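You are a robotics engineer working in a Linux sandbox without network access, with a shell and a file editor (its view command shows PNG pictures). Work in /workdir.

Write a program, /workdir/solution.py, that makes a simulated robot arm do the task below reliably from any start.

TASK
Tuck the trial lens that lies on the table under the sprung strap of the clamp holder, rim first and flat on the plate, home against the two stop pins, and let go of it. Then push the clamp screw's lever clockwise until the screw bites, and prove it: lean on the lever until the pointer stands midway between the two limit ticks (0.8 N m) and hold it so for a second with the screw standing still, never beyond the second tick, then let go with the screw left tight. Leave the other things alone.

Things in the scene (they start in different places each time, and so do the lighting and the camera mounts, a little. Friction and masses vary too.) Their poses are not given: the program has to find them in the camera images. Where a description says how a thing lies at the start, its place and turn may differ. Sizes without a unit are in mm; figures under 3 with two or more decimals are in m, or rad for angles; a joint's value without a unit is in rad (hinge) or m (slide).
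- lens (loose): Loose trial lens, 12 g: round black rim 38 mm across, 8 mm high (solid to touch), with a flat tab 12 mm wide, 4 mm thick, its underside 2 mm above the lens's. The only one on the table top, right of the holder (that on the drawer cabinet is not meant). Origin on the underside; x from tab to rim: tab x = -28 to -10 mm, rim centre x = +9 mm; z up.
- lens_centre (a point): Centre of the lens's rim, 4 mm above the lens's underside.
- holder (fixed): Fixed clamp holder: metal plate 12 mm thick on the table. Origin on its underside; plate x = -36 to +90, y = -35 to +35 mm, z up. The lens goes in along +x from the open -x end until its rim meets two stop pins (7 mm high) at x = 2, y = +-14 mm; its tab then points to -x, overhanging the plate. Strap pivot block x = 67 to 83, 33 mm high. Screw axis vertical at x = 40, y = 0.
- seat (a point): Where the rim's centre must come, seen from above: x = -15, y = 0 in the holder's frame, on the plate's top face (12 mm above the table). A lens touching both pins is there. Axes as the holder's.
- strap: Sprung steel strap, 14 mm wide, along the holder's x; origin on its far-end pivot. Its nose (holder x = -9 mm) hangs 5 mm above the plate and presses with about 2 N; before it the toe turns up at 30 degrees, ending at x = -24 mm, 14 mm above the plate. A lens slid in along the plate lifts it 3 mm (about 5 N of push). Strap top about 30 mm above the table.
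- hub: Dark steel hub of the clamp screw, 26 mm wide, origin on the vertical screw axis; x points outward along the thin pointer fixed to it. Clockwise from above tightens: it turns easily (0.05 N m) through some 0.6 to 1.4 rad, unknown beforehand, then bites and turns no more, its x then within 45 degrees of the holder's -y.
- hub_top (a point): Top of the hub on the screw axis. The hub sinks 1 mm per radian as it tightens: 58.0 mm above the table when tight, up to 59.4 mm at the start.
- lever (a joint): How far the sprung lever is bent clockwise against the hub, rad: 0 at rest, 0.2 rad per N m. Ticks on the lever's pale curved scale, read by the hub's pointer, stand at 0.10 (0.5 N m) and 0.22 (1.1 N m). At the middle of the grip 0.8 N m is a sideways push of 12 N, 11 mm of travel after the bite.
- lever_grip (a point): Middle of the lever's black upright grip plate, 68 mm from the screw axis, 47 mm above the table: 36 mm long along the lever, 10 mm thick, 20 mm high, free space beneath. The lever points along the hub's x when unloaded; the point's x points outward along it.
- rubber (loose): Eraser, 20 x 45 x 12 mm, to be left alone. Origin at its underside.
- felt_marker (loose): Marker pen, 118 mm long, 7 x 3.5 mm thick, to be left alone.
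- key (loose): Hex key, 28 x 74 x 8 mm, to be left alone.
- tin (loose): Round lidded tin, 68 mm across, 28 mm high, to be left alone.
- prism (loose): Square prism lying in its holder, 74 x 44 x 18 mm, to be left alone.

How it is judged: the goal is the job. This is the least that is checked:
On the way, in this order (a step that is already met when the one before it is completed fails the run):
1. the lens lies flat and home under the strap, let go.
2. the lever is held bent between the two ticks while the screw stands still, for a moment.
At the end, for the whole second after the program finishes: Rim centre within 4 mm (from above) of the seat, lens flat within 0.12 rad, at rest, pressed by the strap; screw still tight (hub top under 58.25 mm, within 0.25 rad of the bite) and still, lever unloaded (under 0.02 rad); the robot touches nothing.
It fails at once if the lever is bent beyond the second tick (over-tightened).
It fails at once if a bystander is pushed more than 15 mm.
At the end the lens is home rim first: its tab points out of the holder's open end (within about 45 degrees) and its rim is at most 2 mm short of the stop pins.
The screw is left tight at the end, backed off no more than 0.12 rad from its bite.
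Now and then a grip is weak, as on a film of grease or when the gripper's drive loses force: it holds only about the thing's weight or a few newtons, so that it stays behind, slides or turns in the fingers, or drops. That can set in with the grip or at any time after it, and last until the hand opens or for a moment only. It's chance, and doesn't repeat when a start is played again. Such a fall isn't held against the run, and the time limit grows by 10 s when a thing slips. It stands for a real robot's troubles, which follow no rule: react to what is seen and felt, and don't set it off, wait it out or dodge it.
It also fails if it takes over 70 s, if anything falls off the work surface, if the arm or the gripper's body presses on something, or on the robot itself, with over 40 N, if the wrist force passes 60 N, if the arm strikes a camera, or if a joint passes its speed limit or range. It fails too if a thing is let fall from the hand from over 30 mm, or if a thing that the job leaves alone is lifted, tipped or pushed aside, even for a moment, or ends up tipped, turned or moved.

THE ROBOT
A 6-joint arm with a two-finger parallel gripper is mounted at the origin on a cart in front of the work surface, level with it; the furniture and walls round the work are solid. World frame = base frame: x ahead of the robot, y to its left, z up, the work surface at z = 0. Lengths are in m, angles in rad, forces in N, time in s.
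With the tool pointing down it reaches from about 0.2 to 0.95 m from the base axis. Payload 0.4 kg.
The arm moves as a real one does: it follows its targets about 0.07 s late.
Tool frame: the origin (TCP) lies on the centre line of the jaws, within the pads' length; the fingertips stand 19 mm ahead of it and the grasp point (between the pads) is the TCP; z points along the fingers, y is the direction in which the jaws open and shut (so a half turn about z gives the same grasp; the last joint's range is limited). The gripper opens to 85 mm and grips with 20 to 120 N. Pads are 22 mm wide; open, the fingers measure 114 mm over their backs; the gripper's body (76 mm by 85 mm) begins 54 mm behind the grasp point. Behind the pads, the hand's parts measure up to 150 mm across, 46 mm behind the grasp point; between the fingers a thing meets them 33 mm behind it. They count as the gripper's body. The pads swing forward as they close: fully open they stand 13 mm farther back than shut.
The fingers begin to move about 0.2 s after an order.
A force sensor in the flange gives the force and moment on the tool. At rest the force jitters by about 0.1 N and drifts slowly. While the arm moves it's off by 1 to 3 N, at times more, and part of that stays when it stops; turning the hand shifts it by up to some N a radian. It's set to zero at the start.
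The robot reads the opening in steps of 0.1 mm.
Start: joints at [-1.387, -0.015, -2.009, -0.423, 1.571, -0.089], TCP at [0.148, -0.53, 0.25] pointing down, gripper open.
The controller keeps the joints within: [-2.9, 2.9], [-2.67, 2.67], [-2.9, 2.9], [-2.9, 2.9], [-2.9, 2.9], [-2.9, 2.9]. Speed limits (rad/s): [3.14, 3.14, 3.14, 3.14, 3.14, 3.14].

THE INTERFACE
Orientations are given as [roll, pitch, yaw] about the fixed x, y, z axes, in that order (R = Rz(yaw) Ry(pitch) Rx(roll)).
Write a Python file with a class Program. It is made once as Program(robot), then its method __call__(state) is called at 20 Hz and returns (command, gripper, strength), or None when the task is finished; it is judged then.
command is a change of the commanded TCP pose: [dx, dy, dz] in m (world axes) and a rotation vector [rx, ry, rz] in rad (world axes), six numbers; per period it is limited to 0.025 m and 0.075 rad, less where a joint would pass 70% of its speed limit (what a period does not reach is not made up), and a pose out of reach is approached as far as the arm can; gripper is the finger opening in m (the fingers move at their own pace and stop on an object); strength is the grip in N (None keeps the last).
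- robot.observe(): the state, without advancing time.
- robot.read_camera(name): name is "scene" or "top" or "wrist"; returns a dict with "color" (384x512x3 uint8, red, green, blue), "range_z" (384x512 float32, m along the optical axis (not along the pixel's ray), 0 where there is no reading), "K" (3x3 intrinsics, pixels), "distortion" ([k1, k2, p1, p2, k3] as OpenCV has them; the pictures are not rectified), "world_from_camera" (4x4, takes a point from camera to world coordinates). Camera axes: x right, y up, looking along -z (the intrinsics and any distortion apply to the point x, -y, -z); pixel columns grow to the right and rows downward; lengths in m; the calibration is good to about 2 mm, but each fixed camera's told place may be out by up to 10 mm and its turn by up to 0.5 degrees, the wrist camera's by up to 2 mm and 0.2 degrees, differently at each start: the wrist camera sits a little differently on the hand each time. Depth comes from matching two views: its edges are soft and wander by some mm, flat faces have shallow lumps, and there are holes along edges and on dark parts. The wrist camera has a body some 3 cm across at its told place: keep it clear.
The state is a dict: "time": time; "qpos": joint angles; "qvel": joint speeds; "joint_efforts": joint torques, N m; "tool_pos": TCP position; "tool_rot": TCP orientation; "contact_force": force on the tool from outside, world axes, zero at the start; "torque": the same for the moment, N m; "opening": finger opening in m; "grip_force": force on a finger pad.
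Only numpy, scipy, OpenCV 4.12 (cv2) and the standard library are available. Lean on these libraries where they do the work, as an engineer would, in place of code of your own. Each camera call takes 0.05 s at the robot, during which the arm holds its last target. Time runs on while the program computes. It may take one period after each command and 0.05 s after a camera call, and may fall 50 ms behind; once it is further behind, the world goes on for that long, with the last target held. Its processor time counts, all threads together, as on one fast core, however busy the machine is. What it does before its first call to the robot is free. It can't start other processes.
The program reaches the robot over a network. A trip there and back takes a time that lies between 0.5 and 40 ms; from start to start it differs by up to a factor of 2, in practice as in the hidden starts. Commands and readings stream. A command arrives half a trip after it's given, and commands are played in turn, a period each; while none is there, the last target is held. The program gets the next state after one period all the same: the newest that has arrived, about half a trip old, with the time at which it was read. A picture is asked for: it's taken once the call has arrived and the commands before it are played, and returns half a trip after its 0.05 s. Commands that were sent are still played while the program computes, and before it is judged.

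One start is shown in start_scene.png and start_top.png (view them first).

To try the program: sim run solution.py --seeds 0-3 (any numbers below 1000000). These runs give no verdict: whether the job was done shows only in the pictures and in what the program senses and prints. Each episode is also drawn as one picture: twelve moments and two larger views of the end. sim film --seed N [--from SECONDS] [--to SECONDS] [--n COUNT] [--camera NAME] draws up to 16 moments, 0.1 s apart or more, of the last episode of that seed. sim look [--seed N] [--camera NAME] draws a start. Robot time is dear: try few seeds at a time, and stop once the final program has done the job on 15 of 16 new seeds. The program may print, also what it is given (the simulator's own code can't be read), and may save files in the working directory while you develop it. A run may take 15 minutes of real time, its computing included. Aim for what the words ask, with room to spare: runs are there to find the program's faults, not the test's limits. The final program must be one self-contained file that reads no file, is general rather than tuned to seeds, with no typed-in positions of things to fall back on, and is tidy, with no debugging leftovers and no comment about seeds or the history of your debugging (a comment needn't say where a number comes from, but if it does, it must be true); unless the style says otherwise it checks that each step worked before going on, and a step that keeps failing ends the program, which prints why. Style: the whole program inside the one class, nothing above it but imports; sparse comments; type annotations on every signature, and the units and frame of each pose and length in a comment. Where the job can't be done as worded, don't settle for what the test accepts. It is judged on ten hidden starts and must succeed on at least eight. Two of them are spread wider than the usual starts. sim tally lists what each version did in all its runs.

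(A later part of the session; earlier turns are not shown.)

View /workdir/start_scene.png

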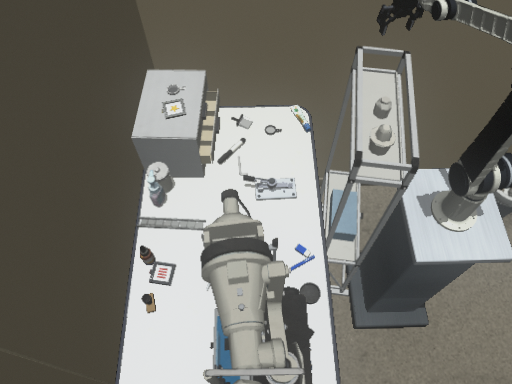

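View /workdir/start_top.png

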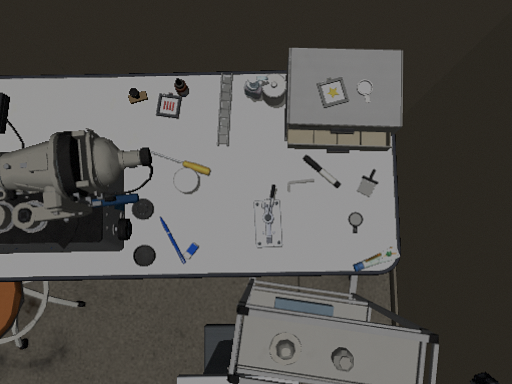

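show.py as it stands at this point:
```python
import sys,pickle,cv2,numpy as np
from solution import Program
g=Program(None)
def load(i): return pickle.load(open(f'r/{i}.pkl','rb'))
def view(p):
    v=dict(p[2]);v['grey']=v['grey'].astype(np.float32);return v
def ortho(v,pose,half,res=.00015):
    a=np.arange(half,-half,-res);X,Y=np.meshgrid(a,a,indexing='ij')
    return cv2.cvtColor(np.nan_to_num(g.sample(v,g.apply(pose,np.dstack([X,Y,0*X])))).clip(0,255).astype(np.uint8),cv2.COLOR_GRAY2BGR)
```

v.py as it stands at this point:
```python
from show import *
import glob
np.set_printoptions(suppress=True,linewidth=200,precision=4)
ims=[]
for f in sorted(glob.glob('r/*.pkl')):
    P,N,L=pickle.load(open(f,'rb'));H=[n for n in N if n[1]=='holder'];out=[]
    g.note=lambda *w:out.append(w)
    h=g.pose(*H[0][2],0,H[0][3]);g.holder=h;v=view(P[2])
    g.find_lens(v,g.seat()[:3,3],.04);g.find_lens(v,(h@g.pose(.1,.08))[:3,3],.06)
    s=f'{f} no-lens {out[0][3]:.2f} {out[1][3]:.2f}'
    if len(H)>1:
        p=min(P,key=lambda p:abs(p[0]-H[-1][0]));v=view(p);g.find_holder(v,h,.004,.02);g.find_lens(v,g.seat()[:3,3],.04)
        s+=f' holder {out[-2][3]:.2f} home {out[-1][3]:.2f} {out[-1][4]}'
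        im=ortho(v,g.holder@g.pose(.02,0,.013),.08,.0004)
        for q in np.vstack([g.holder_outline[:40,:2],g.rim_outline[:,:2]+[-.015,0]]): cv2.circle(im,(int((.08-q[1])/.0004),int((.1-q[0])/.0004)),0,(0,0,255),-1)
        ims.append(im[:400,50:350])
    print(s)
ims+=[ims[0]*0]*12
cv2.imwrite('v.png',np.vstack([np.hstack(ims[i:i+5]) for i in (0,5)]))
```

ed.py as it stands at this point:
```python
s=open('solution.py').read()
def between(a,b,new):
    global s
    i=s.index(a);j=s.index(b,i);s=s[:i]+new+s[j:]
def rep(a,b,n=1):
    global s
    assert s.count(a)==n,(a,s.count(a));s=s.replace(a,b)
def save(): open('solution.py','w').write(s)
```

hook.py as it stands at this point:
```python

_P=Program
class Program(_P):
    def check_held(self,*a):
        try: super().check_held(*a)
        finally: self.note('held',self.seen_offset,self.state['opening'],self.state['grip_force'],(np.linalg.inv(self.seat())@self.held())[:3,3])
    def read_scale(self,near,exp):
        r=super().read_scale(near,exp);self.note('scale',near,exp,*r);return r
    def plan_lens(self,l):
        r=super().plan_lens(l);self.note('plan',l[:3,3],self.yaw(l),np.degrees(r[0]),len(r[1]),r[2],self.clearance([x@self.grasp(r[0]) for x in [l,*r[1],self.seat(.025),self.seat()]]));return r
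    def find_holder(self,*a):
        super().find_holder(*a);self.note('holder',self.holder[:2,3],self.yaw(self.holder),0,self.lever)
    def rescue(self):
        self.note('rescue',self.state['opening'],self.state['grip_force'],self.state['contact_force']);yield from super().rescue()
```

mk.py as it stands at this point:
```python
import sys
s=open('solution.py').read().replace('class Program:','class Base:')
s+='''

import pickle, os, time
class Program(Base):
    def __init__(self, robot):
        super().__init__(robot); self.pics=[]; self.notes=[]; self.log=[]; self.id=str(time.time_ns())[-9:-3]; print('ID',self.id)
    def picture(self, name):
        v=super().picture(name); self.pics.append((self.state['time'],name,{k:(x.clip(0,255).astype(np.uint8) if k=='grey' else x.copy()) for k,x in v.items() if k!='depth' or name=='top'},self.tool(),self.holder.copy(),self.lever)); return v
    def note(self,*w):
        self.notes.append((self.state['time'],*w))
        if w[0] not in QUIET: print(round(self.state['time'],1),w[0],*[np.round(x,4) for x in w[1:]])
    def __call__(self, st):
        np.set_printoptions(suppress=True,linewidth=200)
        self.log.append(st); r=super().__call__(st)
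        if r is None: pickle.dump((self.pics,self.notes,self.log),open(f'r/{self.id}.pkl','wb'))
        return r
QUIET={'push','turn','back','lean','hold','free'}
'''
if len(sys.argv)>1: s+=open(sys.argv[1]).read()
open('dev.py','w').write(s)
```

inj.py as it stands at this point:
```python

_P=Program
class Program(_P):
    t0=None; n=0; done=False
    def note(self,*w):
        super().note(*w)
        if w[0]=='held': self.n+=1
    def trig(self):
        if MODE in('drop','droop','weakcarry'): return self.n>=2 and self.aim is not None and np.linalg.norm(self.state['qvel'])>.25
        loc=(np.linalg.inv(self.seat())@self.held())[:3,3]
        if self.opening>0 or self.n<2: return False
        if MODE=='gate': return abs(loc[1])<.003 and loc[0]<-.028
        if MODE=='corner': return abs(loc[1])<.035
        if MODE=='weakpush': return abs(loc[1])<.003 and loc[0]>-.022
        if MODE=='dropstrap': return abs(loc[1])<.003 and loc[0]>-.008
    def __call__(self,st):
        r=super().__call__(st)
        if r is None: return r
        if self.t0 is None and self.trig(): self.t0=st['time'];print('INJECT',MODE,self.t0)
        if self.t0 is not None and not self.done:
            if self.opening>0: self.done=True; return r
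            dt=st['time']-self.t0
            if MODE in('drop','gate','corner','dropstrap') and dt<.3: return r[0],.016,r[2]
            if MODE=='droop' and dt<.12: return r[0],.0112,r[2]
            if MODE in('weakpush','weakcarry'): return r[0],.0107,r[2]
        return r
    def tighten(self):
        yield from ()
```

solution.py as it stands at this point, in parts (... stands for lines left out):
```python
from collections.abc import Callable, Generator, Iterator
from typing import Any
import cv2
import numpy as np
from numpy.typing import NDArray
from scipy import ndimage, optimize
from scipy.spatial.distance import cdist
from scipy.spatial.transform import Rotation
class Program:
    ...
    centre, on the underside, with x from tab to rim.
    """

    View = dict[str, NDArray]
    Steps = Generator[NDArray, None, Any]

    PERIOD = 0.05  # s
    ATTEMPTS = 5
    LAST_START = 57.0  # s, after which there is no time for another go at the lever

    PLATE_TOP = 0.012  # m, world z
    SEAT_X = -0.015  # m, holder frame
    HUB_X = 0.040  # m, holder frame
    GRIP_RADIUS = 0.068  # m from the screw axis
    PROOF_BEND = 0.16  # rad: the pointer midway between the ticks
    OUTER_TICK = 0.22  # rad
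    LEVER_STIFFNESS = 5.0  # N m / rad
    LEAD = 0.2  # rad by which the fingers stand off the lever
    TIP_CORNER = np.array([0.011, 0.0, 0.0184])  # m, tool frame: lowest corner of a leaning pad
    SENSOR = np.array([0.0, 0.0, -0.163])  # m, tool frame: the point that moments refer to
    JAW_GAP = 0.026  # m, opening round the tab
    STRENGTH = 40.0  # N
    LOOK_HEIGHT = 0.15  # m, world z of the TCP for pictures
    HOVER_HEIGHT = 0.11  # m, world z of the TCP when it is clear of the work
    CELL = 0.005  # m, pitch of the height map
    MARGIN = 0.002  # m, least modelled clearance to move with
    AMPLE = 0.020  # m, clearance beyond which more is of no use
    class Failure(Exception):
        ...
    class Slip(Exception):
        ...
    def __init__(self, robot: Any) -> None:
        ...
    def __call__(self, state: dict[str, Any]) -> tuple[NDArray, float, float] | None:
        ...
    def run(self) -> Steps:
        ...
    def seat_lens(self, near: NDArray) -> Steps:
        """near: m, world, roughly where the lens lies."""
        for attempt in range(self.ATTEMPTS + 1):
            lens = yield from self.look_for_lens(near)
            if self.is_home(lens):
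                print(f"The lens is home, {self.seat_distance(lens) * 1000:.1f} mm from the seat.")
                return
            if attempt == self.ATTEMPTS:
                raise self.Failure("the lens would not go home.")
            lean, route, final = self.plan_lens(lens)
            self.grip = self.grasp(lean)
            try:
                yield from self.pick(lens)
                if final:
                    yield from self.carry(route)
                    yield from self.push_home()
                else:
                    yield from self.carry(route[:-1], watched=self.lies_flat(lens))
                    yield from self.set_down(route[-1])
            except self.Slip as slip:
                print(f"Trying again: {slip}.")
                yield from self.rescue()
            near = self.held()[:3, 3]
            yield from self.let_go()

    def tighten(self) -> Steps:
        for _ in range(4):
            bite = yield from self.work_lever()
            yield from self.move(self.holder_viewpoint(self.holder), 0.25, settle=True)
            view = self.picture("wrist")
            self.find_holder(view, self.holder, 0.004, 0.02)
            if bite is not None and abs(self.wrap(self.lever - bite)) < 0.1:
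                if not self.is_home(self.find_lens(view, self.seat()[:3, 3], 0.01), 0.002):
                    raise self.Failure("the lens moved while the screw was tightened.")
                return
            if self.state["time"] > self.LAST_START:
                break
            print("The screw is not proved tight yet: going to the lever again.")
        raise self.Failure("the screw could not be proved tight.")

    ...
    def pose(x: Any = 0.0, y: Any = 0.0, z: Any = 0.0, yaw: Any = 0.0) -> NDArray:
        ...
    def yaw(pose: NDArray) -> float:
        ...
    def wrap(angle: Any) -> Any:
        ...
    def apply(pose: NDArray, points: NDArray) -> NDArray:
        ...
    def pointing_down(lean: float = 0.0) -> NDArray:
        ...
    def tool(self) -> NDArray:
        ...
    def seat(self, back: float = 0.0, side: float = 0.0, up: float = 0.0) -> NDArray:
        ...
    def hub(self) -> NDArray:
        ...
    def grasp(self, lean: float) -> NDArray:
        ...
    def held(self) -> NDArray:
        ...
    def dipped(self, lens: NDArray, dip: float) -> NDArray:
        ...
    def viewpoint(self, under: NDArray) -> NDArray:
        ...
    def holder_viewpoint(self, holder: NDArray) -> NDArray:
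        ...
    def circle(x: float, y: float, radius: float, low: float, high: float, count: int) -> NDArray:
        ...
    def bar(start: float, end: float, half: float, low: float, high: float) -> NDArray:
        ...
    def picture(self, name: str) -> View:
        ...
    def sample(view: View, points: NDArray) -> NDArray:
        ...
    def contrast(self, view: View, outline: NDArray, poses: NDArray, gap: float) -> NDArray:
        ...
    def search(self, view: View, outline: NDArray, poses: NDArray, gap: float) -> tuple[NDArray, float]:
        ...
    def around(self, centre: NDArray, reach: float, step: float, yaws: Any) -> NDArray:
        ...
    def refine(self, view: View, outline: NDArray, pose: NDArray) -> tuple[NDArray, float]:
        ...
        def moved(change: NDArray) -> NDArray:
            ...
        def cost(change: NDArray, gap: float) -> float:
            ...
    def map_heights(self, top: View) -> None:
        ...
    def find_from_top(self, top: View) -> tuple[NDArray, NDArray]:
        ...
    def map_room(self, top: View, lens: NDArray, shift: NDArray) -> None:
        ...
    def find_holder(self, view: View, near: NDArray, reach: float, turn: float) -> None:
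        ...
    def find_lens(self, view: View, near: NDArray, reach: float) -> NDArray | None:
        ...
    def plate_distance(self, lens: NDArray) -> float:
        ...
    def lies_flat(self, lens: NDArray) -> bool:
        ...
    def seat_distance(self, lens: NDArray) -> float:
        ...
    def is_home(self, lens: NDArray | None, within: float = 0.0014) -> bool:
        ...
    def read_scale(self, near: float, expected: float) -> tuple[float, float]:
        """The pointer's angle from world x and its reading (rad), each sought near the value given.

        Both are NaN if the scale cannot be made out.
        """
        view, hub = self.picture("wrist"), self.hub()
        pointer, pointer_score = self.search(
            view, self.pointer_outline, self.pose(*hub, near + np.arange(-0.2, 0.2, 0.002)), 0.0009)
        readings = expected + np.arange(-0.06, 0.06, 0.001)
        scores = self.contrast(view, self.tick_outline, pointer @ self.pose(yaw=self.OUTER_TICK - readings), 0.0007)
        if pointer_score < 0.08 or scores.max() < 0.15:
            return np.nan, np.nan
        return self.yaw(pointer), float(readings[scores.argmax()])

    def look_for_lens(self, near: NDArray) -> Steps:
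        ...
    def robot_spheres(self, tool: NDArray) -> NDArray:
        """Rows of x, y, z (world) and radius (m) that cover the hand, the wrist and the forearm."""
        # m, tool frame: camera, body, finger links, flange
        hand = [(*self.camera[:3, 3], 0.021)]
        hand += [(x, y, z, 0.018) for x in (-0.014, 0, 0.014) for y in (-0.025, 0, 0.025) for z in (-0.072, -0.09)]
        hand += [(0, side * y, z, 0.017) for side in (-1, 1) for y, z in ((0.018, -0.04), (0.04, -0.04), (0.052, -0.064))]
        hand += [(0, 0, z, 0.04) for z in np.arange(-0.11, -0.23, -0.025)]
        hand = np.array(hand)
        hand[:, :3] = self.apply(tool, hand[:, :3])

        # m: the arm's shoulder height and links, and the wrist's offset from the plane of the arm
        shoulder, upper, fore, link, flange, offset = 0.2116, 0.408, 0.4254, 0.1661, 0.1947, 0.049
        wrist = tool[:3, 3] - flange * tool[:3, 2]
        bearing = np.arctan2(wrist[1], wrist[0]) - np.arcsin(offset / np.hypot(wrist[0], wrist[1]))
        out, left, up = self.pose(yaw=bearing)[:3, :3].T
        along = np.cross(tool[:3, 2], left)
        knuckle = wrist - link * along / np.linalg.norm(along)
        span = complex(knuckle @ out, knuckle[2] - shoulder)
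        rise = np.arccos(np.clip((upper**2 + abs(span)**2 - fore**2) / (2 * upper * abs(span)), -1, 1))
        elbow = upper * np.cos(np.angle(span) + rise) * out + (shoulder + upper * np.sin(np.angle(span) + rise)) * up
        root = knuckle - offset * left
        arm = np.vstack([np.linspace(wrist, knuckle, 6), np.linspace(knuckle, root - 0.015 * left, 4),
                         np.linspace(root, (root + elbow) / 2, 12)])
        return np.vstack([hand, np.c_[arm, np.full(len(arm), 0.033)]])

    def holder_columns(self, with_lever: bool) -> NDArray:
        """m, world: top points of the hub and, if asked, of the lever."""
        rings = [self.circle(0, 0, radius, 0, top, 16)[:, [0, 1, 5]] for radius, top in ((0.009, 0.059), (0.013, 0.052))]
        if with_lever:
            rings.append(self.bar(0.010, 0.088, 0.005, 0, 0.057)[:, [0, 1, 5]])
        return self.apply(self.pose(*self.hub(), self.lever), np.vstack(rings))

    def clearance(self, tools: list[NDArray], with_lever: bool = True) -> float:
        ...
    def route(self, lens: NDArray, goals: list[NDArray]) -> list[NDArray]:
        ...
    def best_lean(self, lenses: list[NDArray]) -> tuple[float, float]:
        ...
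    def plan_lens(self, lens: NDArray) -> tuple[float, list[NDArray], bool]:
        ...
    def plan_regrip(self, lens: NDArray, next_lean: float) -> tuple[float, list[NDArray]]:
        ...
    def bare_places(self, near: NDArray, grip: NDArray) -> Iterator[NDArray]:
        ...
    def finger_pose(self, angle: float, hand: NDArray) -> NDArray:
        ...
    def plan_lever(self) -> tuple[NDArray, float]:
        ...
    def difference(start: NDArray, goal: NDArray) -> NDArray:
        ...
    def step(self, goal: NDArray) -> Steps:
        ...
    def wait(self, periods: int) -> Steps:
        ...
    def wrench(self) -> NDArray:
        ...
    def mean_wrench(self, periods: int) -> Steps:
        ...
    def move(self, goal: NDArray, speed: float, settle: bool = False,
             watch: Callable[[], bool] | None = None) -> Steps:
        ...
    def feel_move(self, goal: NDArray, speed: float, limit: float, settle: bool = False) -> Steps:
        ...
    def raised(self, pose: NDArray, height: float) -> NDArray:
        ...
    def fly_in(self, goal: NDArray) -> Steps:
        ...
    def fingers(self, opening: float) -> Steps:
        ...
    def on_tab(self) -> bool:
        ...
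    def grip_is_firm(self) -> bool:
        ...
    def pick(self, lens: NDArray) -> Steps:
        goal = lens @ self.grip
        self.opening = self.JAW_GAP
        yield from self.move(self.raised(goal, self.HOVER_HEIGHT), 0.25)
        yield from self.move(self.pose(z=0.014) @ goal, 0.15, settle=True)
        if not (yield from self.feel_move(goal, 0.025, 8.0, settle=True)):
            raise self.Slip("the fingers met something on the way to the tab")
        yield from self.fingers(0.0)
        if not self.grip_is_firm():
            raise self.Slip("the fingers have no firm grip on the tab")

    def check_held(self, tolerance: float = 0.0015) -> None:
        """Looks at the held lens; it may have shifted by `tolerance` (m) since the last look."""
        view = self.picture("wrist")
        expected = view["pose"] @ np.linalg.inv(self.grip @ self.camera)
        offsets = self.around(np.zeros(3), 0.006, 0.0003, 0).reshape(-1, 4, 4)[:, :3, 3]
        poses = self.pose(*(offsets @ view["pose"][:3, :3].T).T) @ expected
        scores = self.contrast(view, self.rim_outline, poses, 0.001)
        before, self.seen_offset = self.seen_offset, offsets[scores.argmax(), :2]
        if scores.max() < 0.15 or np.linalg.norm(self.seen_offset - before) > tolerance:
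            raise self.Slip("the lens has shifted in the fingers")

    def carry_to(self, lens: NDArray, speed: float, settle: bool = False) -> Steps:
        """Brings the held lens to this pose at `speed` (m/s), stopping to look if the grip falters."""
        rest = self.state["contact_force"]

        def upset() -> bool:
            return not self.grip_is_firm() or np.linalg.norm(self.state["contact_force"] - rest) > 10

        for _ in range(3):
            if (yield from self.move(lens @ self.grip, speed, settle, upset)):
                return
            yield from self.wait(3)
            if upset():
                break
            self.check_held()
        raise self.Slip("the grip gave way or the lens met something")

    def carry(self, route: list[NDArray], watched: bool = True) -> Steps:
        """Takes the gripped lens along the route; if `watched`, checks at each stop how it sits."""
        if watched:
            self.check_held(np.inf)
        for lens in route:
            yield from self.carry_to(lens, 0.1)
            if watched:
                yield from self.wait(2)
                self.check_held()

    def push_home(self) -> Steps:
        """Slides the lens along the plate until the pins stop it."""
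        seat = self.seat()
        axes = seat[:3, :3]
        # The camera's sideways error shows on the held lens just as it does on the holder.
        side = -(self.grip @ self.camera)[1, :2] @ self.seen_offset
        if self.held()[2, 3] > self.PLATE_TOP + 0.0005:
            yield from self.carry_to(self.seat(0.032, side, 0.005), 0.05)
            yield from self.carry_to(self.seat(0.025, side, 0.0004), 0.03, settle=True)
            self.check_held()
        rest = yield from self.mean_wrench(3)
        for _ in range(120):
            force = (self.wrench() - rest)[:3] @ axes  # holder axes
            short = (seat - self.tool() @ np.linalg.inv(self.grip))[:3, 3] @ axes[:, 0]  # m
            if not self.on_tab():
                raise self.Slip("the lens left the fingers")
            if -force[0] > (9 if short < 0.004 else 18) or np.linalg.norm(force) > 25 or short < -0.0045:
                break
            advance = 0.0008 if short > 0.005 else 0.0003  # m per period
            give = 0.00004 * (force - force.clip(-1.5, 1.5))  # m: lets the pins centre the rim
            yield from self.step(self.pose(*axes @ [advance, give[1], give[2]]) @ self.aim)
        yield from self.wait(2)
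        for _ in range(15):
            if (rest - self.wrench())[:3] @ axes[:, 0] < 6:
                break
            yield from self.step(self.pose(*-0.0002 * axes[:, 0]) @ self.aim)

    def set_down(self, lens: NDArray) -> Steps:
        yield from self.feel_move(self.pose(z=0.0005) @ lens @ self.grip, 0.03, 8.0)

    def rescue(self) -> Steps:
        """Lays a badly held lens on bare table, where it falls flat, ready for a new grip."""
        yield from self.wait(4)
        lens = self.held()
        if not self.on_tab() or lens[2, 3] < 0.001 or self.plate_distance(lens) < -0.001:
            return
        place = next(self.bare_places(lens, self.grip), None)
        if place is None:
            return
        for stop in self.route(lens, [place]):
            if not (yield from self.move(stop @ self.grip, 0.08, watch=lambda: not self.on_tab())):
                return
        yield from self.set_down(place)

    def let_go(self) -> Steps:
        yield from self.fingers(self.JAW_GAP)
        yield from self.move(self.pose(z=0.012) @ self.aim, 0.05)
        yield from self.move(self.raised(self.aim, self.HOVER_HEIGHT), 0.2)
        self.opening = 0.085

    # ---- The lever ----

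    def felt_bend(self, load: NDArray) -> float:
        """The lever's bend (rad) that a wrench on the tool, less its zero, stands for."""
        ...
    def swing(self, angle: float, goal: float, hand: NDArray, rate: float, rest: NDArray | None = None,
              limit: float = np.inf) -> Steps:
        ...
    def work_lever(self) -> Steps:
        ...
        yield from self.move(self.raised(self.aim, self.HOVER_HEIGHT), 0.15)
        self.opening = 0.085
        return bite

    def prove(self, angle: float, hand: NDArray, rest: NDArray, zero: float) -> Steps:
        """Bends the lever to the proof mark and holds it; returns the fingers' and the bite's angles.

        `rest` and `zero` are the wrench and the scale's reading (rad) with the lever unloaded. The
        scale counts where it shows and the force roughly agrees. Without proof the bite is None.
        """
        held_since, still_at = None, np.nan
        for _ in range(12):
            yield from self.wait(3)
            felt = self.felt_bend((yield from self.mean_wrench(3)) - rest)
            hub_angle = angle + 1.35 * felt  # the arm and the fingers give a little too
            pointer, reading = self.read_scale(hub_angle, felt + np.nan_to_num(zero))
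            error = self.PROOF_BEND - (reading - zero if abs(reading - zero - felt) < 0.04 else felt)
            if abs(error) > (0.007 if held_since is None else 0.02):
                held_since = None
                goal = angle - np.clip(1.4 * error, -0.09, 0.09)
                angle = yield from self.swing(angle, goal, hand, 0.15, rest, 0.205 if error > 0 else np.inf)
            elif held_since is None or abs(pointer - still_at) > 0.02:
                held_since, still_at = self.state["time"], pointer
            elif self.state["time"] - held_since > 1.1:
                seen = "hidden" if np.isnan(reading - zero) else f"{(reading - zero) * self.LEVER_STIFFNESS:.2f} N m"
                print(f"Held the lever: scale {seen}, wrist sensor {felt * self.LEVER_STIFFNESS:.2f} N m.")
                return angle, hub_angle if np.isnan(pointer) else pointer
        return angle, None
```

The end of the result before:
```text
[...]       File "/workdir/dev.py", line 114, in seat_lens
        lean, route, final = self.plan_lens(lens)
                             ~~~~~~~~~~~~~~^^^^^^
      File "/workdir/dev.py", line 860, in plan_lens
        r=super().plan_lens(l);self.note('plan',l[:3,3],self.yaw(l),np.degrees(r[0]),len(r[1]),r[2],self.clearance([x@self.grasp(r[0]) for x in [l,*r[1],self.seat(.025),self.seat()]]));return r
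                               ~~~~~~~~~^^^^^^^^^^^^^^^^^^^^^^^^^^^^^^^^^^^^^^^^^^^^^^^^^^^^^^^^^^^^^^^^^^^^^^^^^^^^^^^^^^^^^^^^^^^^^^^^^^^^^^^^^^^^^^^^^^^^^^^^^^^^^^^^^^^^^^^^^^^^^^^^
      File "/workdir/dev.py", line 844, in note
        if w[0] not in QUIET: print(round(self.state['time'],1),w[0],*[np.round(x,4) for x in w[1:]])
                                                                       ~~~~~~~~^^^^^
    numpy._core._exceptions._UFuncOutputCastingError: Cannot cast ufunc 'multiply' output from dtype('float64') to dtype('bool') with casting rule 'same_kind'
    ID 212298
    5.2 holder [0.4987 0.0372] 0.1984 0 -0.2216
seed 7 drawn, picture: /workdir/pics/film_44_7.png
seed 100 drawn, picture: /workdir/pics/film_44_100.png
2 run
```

```bash
cd /workdir; sed -i 's/len(r\[1\]),r\[2\],/len(r[1]),int(r[2]),/' hook.py; python3 mk.py hook.py; sim run dev.py --seeds 7,100
```

```text
seed 7: ran (38.64 s, 0.53 s of it while the program computed)
  peaks (forces smoothed over 0.04 s; joint_speed as a share of its limit): {'wrist_N': 15.44, 'joint_speed': 0.45}
  printed:
    ID 900950
    5.0 holder [ 0.4637 -0.0039] 0.1704 0 -0.2666
    6.5 plan [ 0.5749 -0.165   0.    ] 0.2259 38.0 4 1 0.009
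    10.4 held [-0. -0.] 0.0082 38.9609 [ 0.0973 -0.1777 -0.012 ]
    10.9 held [ 0.0003 -0.0006] 0.0082 38.9619 [ 0.0973 -0.1777  0.006 ]
    12.0 held [-0.     -0.0003] 0.0082 38.9693 [ 0.0327 -0.1188  0.006 ]
    13.1 held [-0.     -0.0003] 0.0082 38.9742 [-0.032 -0.06   0.006]
    13.8 held [ 0.0003 -0.0006] 0.0082 38.9902 [-0.032  0.     0.006]
    14.8 held [-0.     -0.0003] 0.0082 38.9916 [-0.025   0.0003  0.0004]
    21.1 holder [ 0.4637 -0.0039] 0.1735 0 -0.2666
    The lens is home, 0.2 mm from the seat.
    24.0 scale -0.1666 0.0 nan nan
    30.0 scale -1.4003 0.0 -1.4283 0.003
    31.1 scale -1.3749 0.1135 -1.4309 0.0935
    32.1 scale -1.396 0.1646 -1.434 0.1526
    32.6 scale -1.3947 0.1763 -1.4347 0.1613
    33.0 scale -1.3925 0.178 -1.4365 0.16
    33.4 scale -1.3929 0.1777 -1.4349 0.1617
    33.8 scale -1.3943 0.1767 -1.4363 0.1607
    Held the lever: scale 0.79 N m, wrist sensor 0.87 N m.
    37.2 holder [ 0.4638 -0.0039] 0.1721 0 -1.4116
    Done: the lens is home, the screw is tight and proved.
seed 100: ran (39.93 s, 0.6 s of it while the program computed)
  peaks (forces smoothed over 0.04 s; joint_speed as a share of its limit): {'wrist_N': 15.51, 'joint_speed': 0.45}
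  printed:
    ID 740059
    5.2 holder [0.4987 0.0372] 0.198 0 -0.2216
    6.7 plan [ 0.5391 -0.1328  0.    ] 0.582 32.0 4 1 0.0164
    10.6 held [0.0006 0.0006] 0.0082 38.9383 [ 0.0212 -0.1747 -0.012 ]
    11.1 held [0.0006 0.0003] 0.0082 38.971 [ 0.0212 -0.1747  0.006 ]
    12.0 held [0.0006 0.0003] 0.0082 38.9809 [-0.0054 -0.1173  0.006 ]
    12.9 held [0.0009 0.0003] 0.0082 38.993 [-0.032 -0.06   0.006]
    13.7 held [0.0009 0.0003] 0.0082 38.9979 [-0.032  0.     0.006]
    14.6 held [0.0009 0.0003] 0.0082 38.9847 [-0.025   0.0009  0.0004]
    20.9 holder [0.4989 0.0373] 0.2013 0 -0.2266
    The lens is home, 0.0 mm from the seat.
    24.6 scale -0.1266 0.0 nan nan
    29.2 scale -0.9732 0.0 -1.0132 0.023
    30.5 scale -0.9821 0.1301 -1.0221 0.1111
    31.5 scale -1.012 0.1746 -1.032 0.1576
    32.1 scale -1.0175 0.1969 nan nan
    32.7 scale -1.0005 0.195 nan nan
    33.2 scale -0.9959 0.186 nan nan
    33.6 scale -0.9964 0.1856 nan nan
    33.9 scale -0.9928 0.1883 nan nan
    34.3 scale -0.9942 0.1873 nan nan
    Held the lever: scale hidden, wrist sensor 0.82 N m.
    38.5 holder [0.499  0.0373] 0.2 0 -1.0316
    Done: the lens is home, the screw is tight and proved.
seed 7 drawn, picture: /workdir/pics/film_46_7.png
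seed 100 drawn, picture: /workdir/pics/film_46_100.png
2 run
```

```bash
cd /workdir; cat > v.py <<'E'
from show import *
np.set_printoptions(suppress=True,linewidth=200,precision=2)
P,N,L=load('740059');S=[n for n in N if n[1]=='scale'][1:7];o=[]
for n in S:
    p=min(P,key=lambda p:abs(p[0]-n[0]));v=view(p);g.holder=p[4]
    o.append(ortho(v,g.pose(*g.hub()[:2],.056,-1.03)@g.pose(.025),.0375)[:500,100:400])
    pt,sc=g.search(v,g.pointer_outline,g.pose(*g.hub(),n[2]+np.arange(-.2,.2,.002)),.0009)
    r=np.arange(-.03,.26,.01);print(round(g.yaw(pt),3),round(sc,2),g.contrast(v,g.tick_outline,pt@g.pose(yaw=.22-r),.0007))
cv2.imwrite('v.png',np.hstack(o))
E
python3 v.py
```

View /workdir/v.png

```text
-1.013 0.32 [-0.06 -0.06 -0.04 -0.    0.13  0.26  0.21  0.04 -0.04 -0.06 -0.06 -0.05 -0.06 -0.06 -0.04  0.05  0.22  0.25  0.13 -0.02 -0.08 -0.15 -0.14 -0.08 -0.01  0.16  0.22  0.14  0.04  0.05]
-1.022 0.28 [ 0.1   0.09  0.02 -0.06 -0.08 -0.06 -0.02 -0.   -0.01 -0.05 -0.06 -0.05 -0.    0.17  0.26  0.18  0.02 -0.05 -0.07 -0.08 -0.08 -0.09 -0.08 -0.04  0.07  0.19  0.17  0.08  0.05  0.13]
-1.032 0.26 [ 0.04  0.05  0.02  0.    0.05  0.11  0.11 -0.   -0.07 -0.09 -0.05 -0.01 -0.02 -0.03 -0.06 -0.05 -0.04  0.01  0.16  0.2   0.06 -0.12 -0.14 -0.08  0.09  0.16  0.11  0.03  0.03  0.1 ]
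-1.033 0.25 [-0.01  0.03  0.05  0.03 -0.01 -0.02  0.04  0.12  0.13  0.03 -0.07 -0.09 -0.07 -0.01 -0.01 -0.03 -0.06 -0.06 -0.05 -0.02  0.02  0.1   0.1   0.06  0.07  0.07  0.04  0.    0.    0.01]
-1.035 0.25 [-0.01  0.03  0.05  0.03 -0.01 -0.02  0.05  0.13  0.13  0.01 -0.08 -0.1  -0.07 -0.02 -0.   -0.01 -0.04 -0.06 -0.06 -0.03  0.03  0.11  0.1   0.05  0.07  0.06  0.03  0.    0.01  0.01]
-1.032 0.25 [-0.02  0.02  0.04  0.03 -0.   -0.    0.06  0.12  0.11  0.   -0.08 -0.09 -0.06 -0.02 -0.01 -0.04 -0.07 -0.06 -0.04  0.01  0.1   0.1   0.04 -0.02  0.04  0.08  0.06  0.01  0.01  0.02]
```

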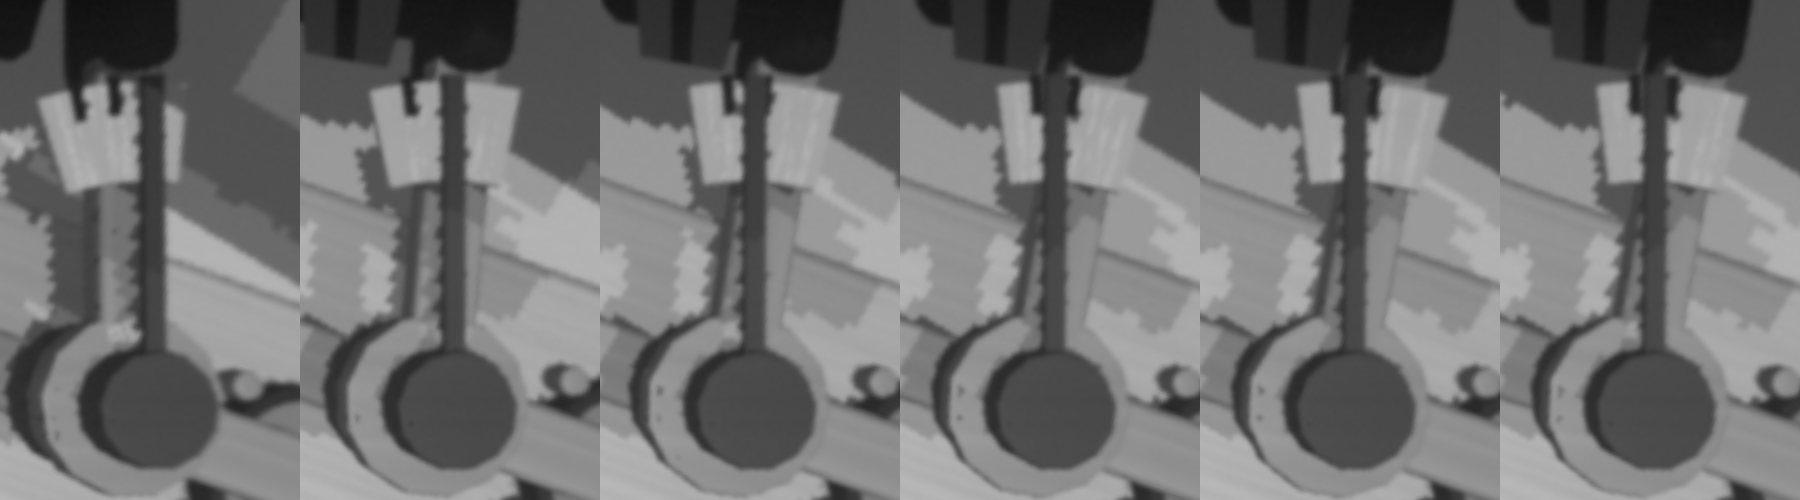

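```bash
cd /workdir; python3 - <<'E'
from ed import *
import ed
between('        for attempt in range(self.ATTEMPTS + 1):','    def tighten','''        lens = yield from self.look_for_lens(near)
        for _ in range(self.ATTEMPTS):
            if self.is_home(lens):
                break
            lean, route, final = self.plan_lens(lens)
            self.grip = self.grasp(lean)
            try:
                yield from self.pick(lens)
                if final:
                    yield from self.carry(route)
                    yield from self.push_home()
                else:
                    yield from self.carry(route[:-1], watched=self.lies_flat(lens))
                    yield from self.set_down(route[-1])
            except self.Slip as slip:
                print(f"Trying again: {slip}.")
                if (yield from self.rescue()):
                    lens = self.pose(*self.held()[:2, 3], 0, self.yaw(self.held()))
                    continue
            near = self.held()[:3, 3]
            yield from self.let_go()
            lens = yield from self.look_for_lens(near)
        if not self.is_home(lens):
            raise self.Failure("the lens would not go home.")
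        print(f"The lens is home, {self.seat_distance(lens) * 1000:.1f} mm from the seat.")

''')
rep('ATTEMPTS = 5','ATTEMPTS = 6')
rep('''        yield from self.move(self.raised(goal, self.HOVER_HEIGHT), 0.25)
''','''        if self.aim[2, 3] > self.HOVER_HEIGHT:
            yield from self.move(self.raised(goal, self.HOVER_HEIGHT), 0.25)
''')
between('    def check_held','    def carry_to','''    def sits_still(self, tolerance: float) -> bool:
        """Whether the lens is between the fingers, within `tolerance` (m) of where it last was."""
        view = self.picture("wrist")
        expected = view["pose"] @ np.linalg.inv(self.grip @ self.camera)
        offsets = self.around(np.zeros(3), 0.006, 0.0003, 0).reshape(-1, 4, 4)[:, :3, 3]  # m, camera frame
        poses = self.pose(*(offsets @ view["pose"][:3, :3].T).T) @ expected
        scores = self.contrast(view, self.rim_outline, poses, 0.001)
        offset = offsets[scores.argmax(), :2]
        if scores.max() < 0.15 or np.linalg.norm(offset - self.seen_offset) > tolerance:
            return False
        self.seen_offset = offset
        return True

    def check_held(self, tolerance: float = 0.0015) -> None:
        if not self.sits_still(tolerance):
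            raise self.Slip("the lens has shifted in the fingers")

''')
between('    def rescue','    def let_go','''    def rescue(self) -> Steps:
        """Lays a badly held lens on bare table; returns whether it lies ready between the open fingers."""
        yield from self.wait(2)
        lens = self.held()
        if not self.on_tab() or self.plate_distance(lens) < -0.001:
            return False
        if lens[2, 3] > 0.001:
            place = next(self.bare_places(lens, self.grip), None)
            if place is None:
                return False
            for stop in self.route(lens, [place]) if np.linalg.norm(place[:2, 3] - lens[:2, 3]) > 0.012 else []:
                if not (yield from self.move(stop @ self.grip, 0.1, watch=lambda: not self.on_tab())):
                    return False
            if not (yield from self.set_down(place)):
                return False
        yield from self.fingers(self.JAW_GAP)
        return self.sits_still(0.001)

''')
rep('''        yield from self.feel_move(self.pose(z=0.0005) @ lens @ self.grip, 0.03, 8.0)''','''        """Lowers the held lens to this pose; returns False if it touches down early."""
        return (yield from self.feel_move(self.pose(z=0.0005) @ lens @ self.grip, 0.03, 8.0))''')
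rep('np.arange(-0.06, 0.06, 0.001)','np.arange(-0.04, 0.04, 0.001)')
between('        `rest` and `zero` are the wrench','            if abs(error) >','''        `rest` and `zero` are the wrench and the scale's reading (rad) with the lever unloaded. Whenever
        the scale shows, it corrects the bend that is felt. Without proof the bite is None.
        """
        held_since, still_at, correction = None, np.nan, 0.0
        for _ in range(12):
            yield from self.wait(3)
            felt = self.felt_bend((yield from self.mean_wrench(3)) - rest)
            hub_angle = angle + 1.35 * felt  # the arm and the fingers give a little too
            pointer, reading = self.read_scale(hub_angle, felt + correction + np.nan_to_num(zero))
            if abs(reading - zero - felt) < 0.04:
                correction = reading - zero - felt
            error = self.PROOF_BEND - felt - correction
''')
between('                seen = "hidden"','                return angle, hub_angle if','''                print(f"Held the lever at {(felt + correction) * self.LEVER_STIFFNESS:.2f} N m,",
                      "read from the scale." if correction else "by force alone: the scale is hidden.")
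''')
rep('''        hand += [(0, side * y, z, 0.017) for side in (-1, 1) for y, z in ((0.018, -0.04), (0.04, -0.04), (0.052, -0.064))]
''','''        hand += [(0, side * y, z, 0.017) for side in (-1, 1)
                 for y, z in ((0.018, -0.04), (0.04, -0.04), (0.052, -0.064))]
''')
rep('''        rings = [self.circle(0, 0, radius, 0, top, 16)[:, [0, 1, 5]] for radius, top in ((0.009, 0.059), (0.013, 0.052))]
        if with_lever:
            rings.append(self.bar(0.010, 0.088, 0.005, 0, 0.057)[:, [0, 1, 5]])
        return self.apply(self.pose(*self.hub(), self.lever), np.vstack(rings))
''','''        parts = [self.circle(0, 0, 0.009, 0, 0.059, 16), self.circle(0, 0, 0.013, 0, 0.052, 16)]
        if with_lever:
            parts.append(self.bar(0.010, 0.088, 0.005, 0, 0.057))
        return self.apply(self.pose(*self.hub(), self.lever), np.vstack(parts)[:, [0, 1, 5]])
''')
save()
E
awk 'length>120' solution.py
sed -i "s/def note(self,\*w):/def check_held(self,*a):/; s/super().note(\*w)/super().check_held(*a)/; s/if w\[0\]=='held': self.n+=1/self.n+=1/" inj.py
run(){ (cat hook.py inj.py; echo "MODE='$1'") > x_inj.py; python3 mk.py x_inj.py; sim run dev.py --seeds $2 | grep -v ' scale '; }; run weakcarry 12; run corner 7
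```

```text
seed 12: ran (29.71 s, 0.67 s of it while the program computed)
  peaks (forces smoothed over 0.04 s; joint_speed as a share of its limit): {'wrist_N': 11.28, 'joint_speed': 0.43}
  printed:
    ID 891844
    5.2 holder [ 0.5412 -0.0162] 0.2345 0 -0.3066
    6.9 plan [ 0.5654 -0.1981  0.    ] -0.2524 28.0 4 1 0.02
    10.7 held [ 0.0009 -0.0003] 0.0085 38.9661 [-0.0038 -0.1826 -0.012 ]
    11.2 held [ 0.0009 -0.0006] 0.0085 38.9894 [-0.0038 -0.1826  0.006 ]
    INJECT weakcarry 11.4333
    Trying again: the grip gave way or the lens met something.
    11.9 rescue 0.0108 4.5701 [ 0.6131 -1.3557 -0.0018]
    15.7 plan [ 0.5389 -0.1422  0.    ] -0.046 28.0 3 1 0.02
    19.3 held [ 0.0009 -0.0003] 0.0086 38.9593 [-0.0165 -0.122  -0.012 ]
    19.8 held [ 0.0009 -0.0006] 0.0086 38.9709 [-0.0165 -0.122   0.006 ]
    20.6 held [ 0.0009 -0.0006] 0.0086 38.9743 [-0.032 -0.06   0.006]
    21.4 held [ 0.0009 -0.0006] 0.0086 38.9872 [-0.032  0.     0.006]
    22.3 held [ 0.0012 -0.0006] 0.0086 38.9848 [-0.025   0.0009  0.0004]
    28.3 holder [ 0.5409 -0.0162] 0.229 0 -0.2966
    The lens is home, 0.4 mm from the seat.
    Done: the lens is home, the screw is tight and proved.
seed 12 drawn, picture: /workdir/pics/film_47_12.png
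1 run
seed 7: ran (19.64 s, 0.78 s of it while the program computed)
  peaks (forces smoothed over 0.04 s; joint_speed as a share of its limit): {'wrist_N': 1.77, 'joint_speed': 0.44}
  printed:
    ID 445537
    5.1 holder [ 0.4636 -0.0039] 0.1705 0 -0.2666
    6.6 plan [ 0.575 -0.165  0.   ] 0.2281 38.0 4 1 0.009
    10.6 held [-0. -0.] 0.0082 38.9583 [ 0.0974 -0.1776 -0.012 ]
    11.0 held [-0.     -0.0003] 0.0082 38.9596 [ 0.0974 -0.1776  0.006 ]
    12.1 held [-0.     -0.0003] 0.0082 38.9669 [ 0.0327 -0.1188  0.006 ]
    13.2 held [-0.     -0.0003] 0.0082 38.9718 [-0.032 -0.06   0.006]
    INJECT corner 13.5417
    Trying again: the grip gave way or the lens met something.
    14.0 rescue 0.016 0.0 [-2.0158  0.9032 -0.729 ]
    16.9 holder [ 0.4636 -0.0039] 0.1722 0 -0.2716
    17.5 holder [ 0.4636 -0.0038] 0.1722 0 -0.2716
    18.2 holder [ 0.4636 -0.0039] 0.1707 0 -0.2666
    Stopped: the lens is nowhere to be seen.
seed 7 drawn, picture: /workdir/pics/film_48_7.png
1 run
```

```bash
cd /workdir; sim film --seed 7 --from 13.4 --to 16.9 --n 12 --camera wrist; cat > v.py <<'E'
from show import *
P,N,L=load('445537');p=P[-1]
cv2.imwrite('v.png',cv2.resize(p[2]['grey'],None,fx=2.5,fy=2.5,interpolation=cv2.INTER_CUBIC))
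E
python3 v.py; ls -t pics | head -1
```

View /workdir/v.png

View /workdir/pics/part_5_7.png

```text
picture: /workdir/pics/part_5_7.png
part_5_7.png
```

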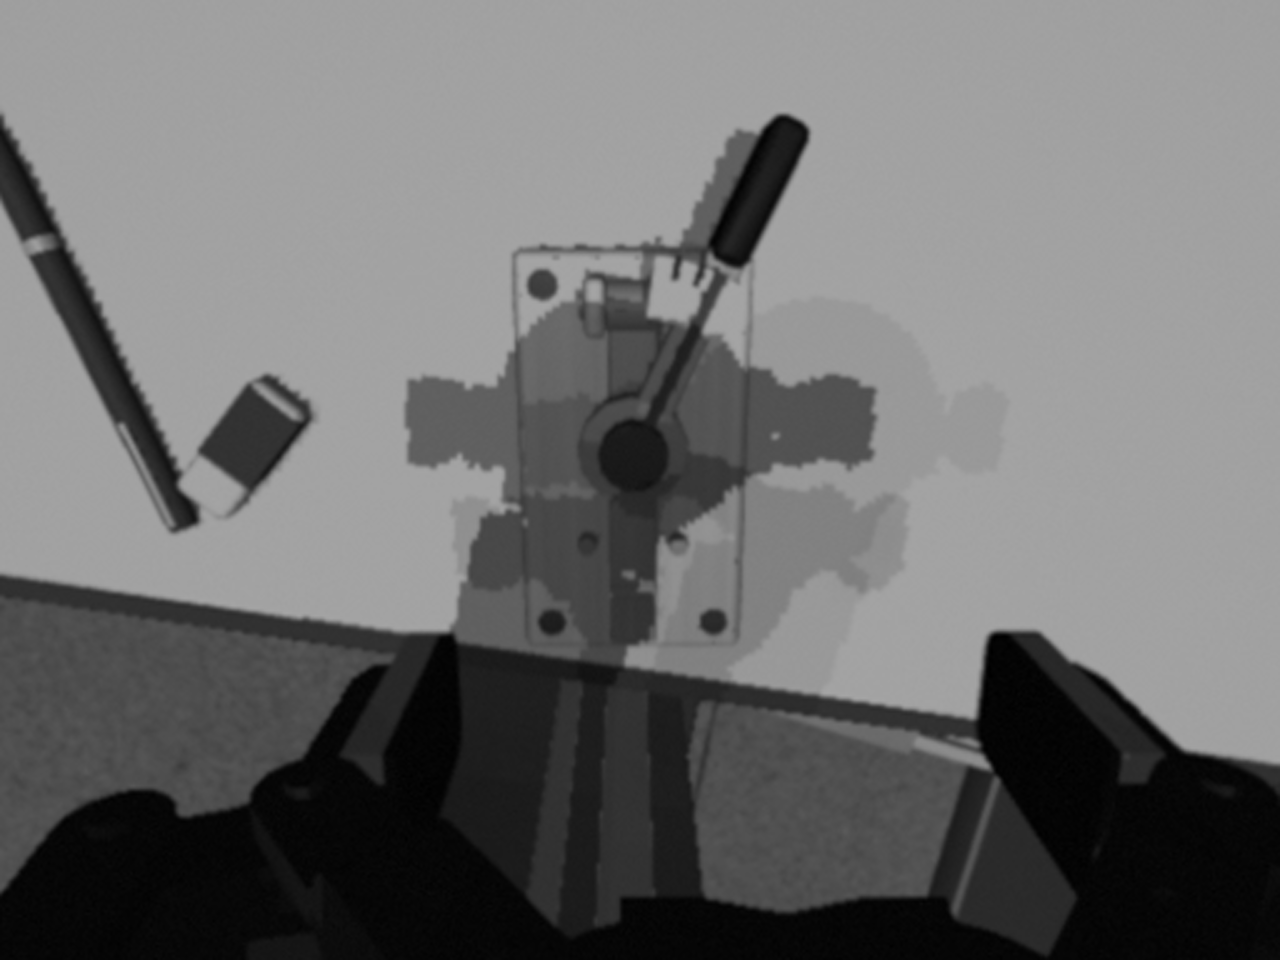

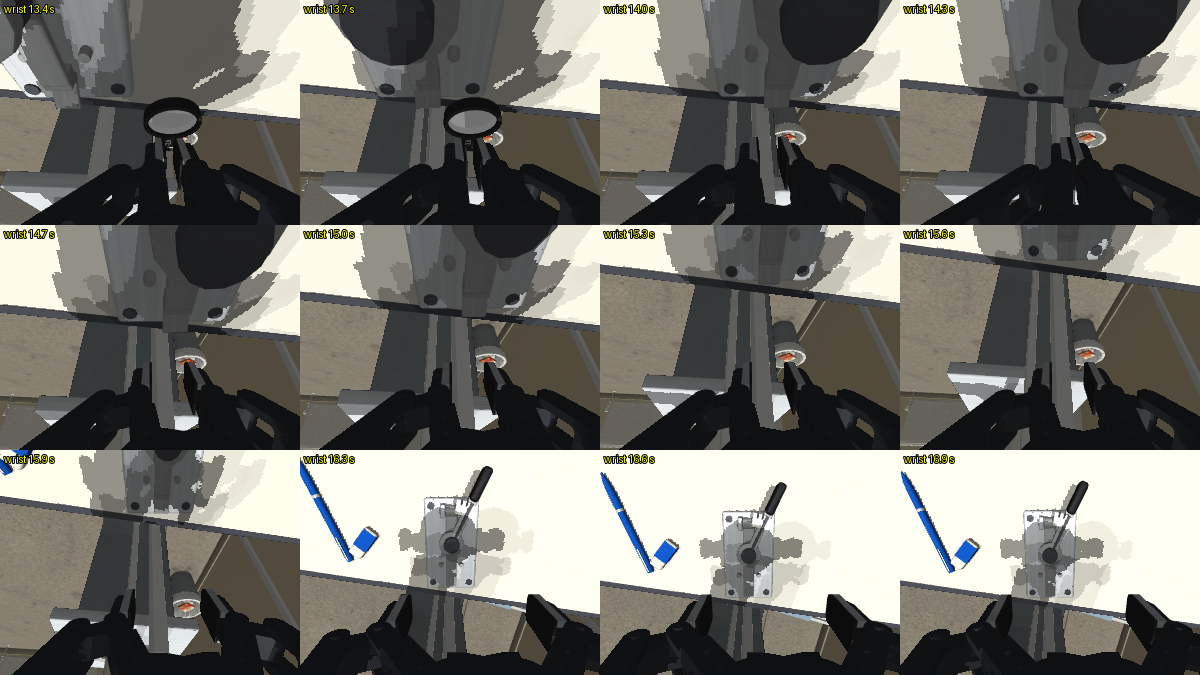

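```bash
cd /workdir; python3 - <<'E'
from ed import *
rep('''    def carry_to(self, lens: NDArray, speed: float, settle: bool = False) -> Steps:
        """Brings the held lens to this pose at `speed` (m/s), stopping to look if the grip falters."""''','''    def carry_to(self, lens: NDArray, speed: float, holding: Callable[[], bool], settle: bool = False) -> Steps:
        """Brings the held lens to this pose at `speed` (m/s), stopping to look if `holding` fails."""''')
rep('return not self.grip_is_firm() or np.linalg','return not holding() or np.linalg')
rep('self.carry_to(lens, 0.1)','self.carry_to(lens, 0.1, self.grip_is_firm)')
rep('''            yield from self.carry_to(self.seat(0.032, side, 0.005), 0.05)
''','''            # From here a light grip will do: the plate bears the lens and the pads can push its rim.
            yield from self.carry_to(self.seat(0.032, side, 0.005), 0.05, self.on_tab)
''')
rep('0.0004), 0.03, settle=True)','0.0004), 0.03, self.on_tab, settle=True)')
save()
E
sed -i "s/        if MODE=='gate'/        if MODE=='weakgate': return abs(loc[1])<.002 and loc[2]<.0055\n        if MODE=='gate'/; s/MODE in('weakpush','weakcarry')/MODE in('weakpush','weakcarry','weakgate','weakgrip')/; s/        if MODE in('drop','droop','weakcarry')/        if MODE=='weakgrip': return self.opening==0\n&/" inj.py
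run(){ (cat hook.py inj.py; echo "MODE='$1'") > x_inj.py; python3 mk.py x_inj.py; sim run dev.py --seeds $2 | grep -v ' scale '; }; run weakgrip 13; run weakgate 7
```

```text
seed 13: ran (31.25 s, 0.94 s of it while the program computed)
  peaks (forces smoothed over 0.04 s; joint_speed as a share of its limit): {'wrist_N': 10.7, 'joint_speed': 0.46}
  printed:
    ID 211581
    5.2 holder [0.4784 0.023 ] 0.021 0 -0.1066
    6.7 plan [ 0.609  -0.1253  0.    ] 0.5633 36.0 5 1 0.0125
    INJECT weakgrip 10.425
    Trying again: the fingers have no firm grip on the tab.
    10.9 rescue 0.0108 3.3176 [ 6.548  -1.5426  0.6857]
    14.6 plan [ 0.6093 -0.1256  0.    ] 0.5824 36.0 5 1 0.0125
    18.7 held [ 0.0009 -0.    ] 0.0082 38.9654 [ 0.1427 -0.1513 -0.012 ]
    19.2 held [ 0.0009 -0.0003] 0.0082 38.988 [ 0.1427 -0.1513  0.006 ]
    20.1 held [ 0.0009 -0.0003] 0.0082 38.9958 [ 0.0845 -0.1209  0.006 ]
    21.0 held [ 0.0009 -0.0003] 0.0082 38.9949 [ 0.0262 -0.0904  0.006 ]
    21.9 held [ 0.0012 -0.0003] 0.0082 38.9906 [-0.032 -0.06   0.006]
    22.6 held [ 0.0012 -0.0003] 0.0082 39.0038 [-0.032  0.     0.006]
    23.6 held [ 0.0012 -0.0003] 0.0082 38.9993 [-0.025   0.0012  0.0004]
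    29.8 holder [0.4784 0.0231] 0.0239 0 -0.1066
    The lens is home, 0.3 mm from the seat.
    Done: the lens is home, the screw is tight and proved.
seed 13 drawn, picture: /workdir/pics/film_49_13.png
1 run
seed 7: ran (22.64 s, 0.42 s of it while the program computed)
  peaks (forces smoothed over 0.04 s; joint_speed as a share of its limit): {'wrist_N': 11.26, 'joint_speed': 0.45}
  printed:
    ID 350876
    4.9 holder [ 0.4637 -0.0039] 0.1705 0 -0.2666
    6.4 plan [ 0.5749 -0.165   0.    ] 0.2308 38.0 4 1 0.009
    10.3 held [ 0.0003 -0.    ] 0.0082 38.9536 [ 0.0973 -0.1776 -0.012 ]
    10.8 held [ 0.0003 -0.0006] 0.0082 38.9552 [ 0.0973 -0.1776  0.006 ]
    11.9 held [ 0.0003 -0.0003] 0.0082 38.9621 [ 0.0327 -0.1188  0.006 ]
    12.9 held [ 0.0003 -0.0003] 0.0082 38.9668 [-0.032 -0.06   0.006]
    13.7 held [ 0.0003 -0.0006] 0.0082 38.9819 [-0.032  0.     0.006]
    INJECT weakgate 13.8583
    14.7 held [ 0.0003 -0.0003] 0.0108 4.0442 [-0.025   0.0003  0.0004]
    21.1 holder [ 0.4637 -0.004 ] 0.1733 0 -0.2666
    The lens is home, 0.3 mm from the seat.
    Done: the lens is home, the screw is tight and proved.
seed 7 drawn, picture: /workdir/pics/film_50_7.png
1 run
```

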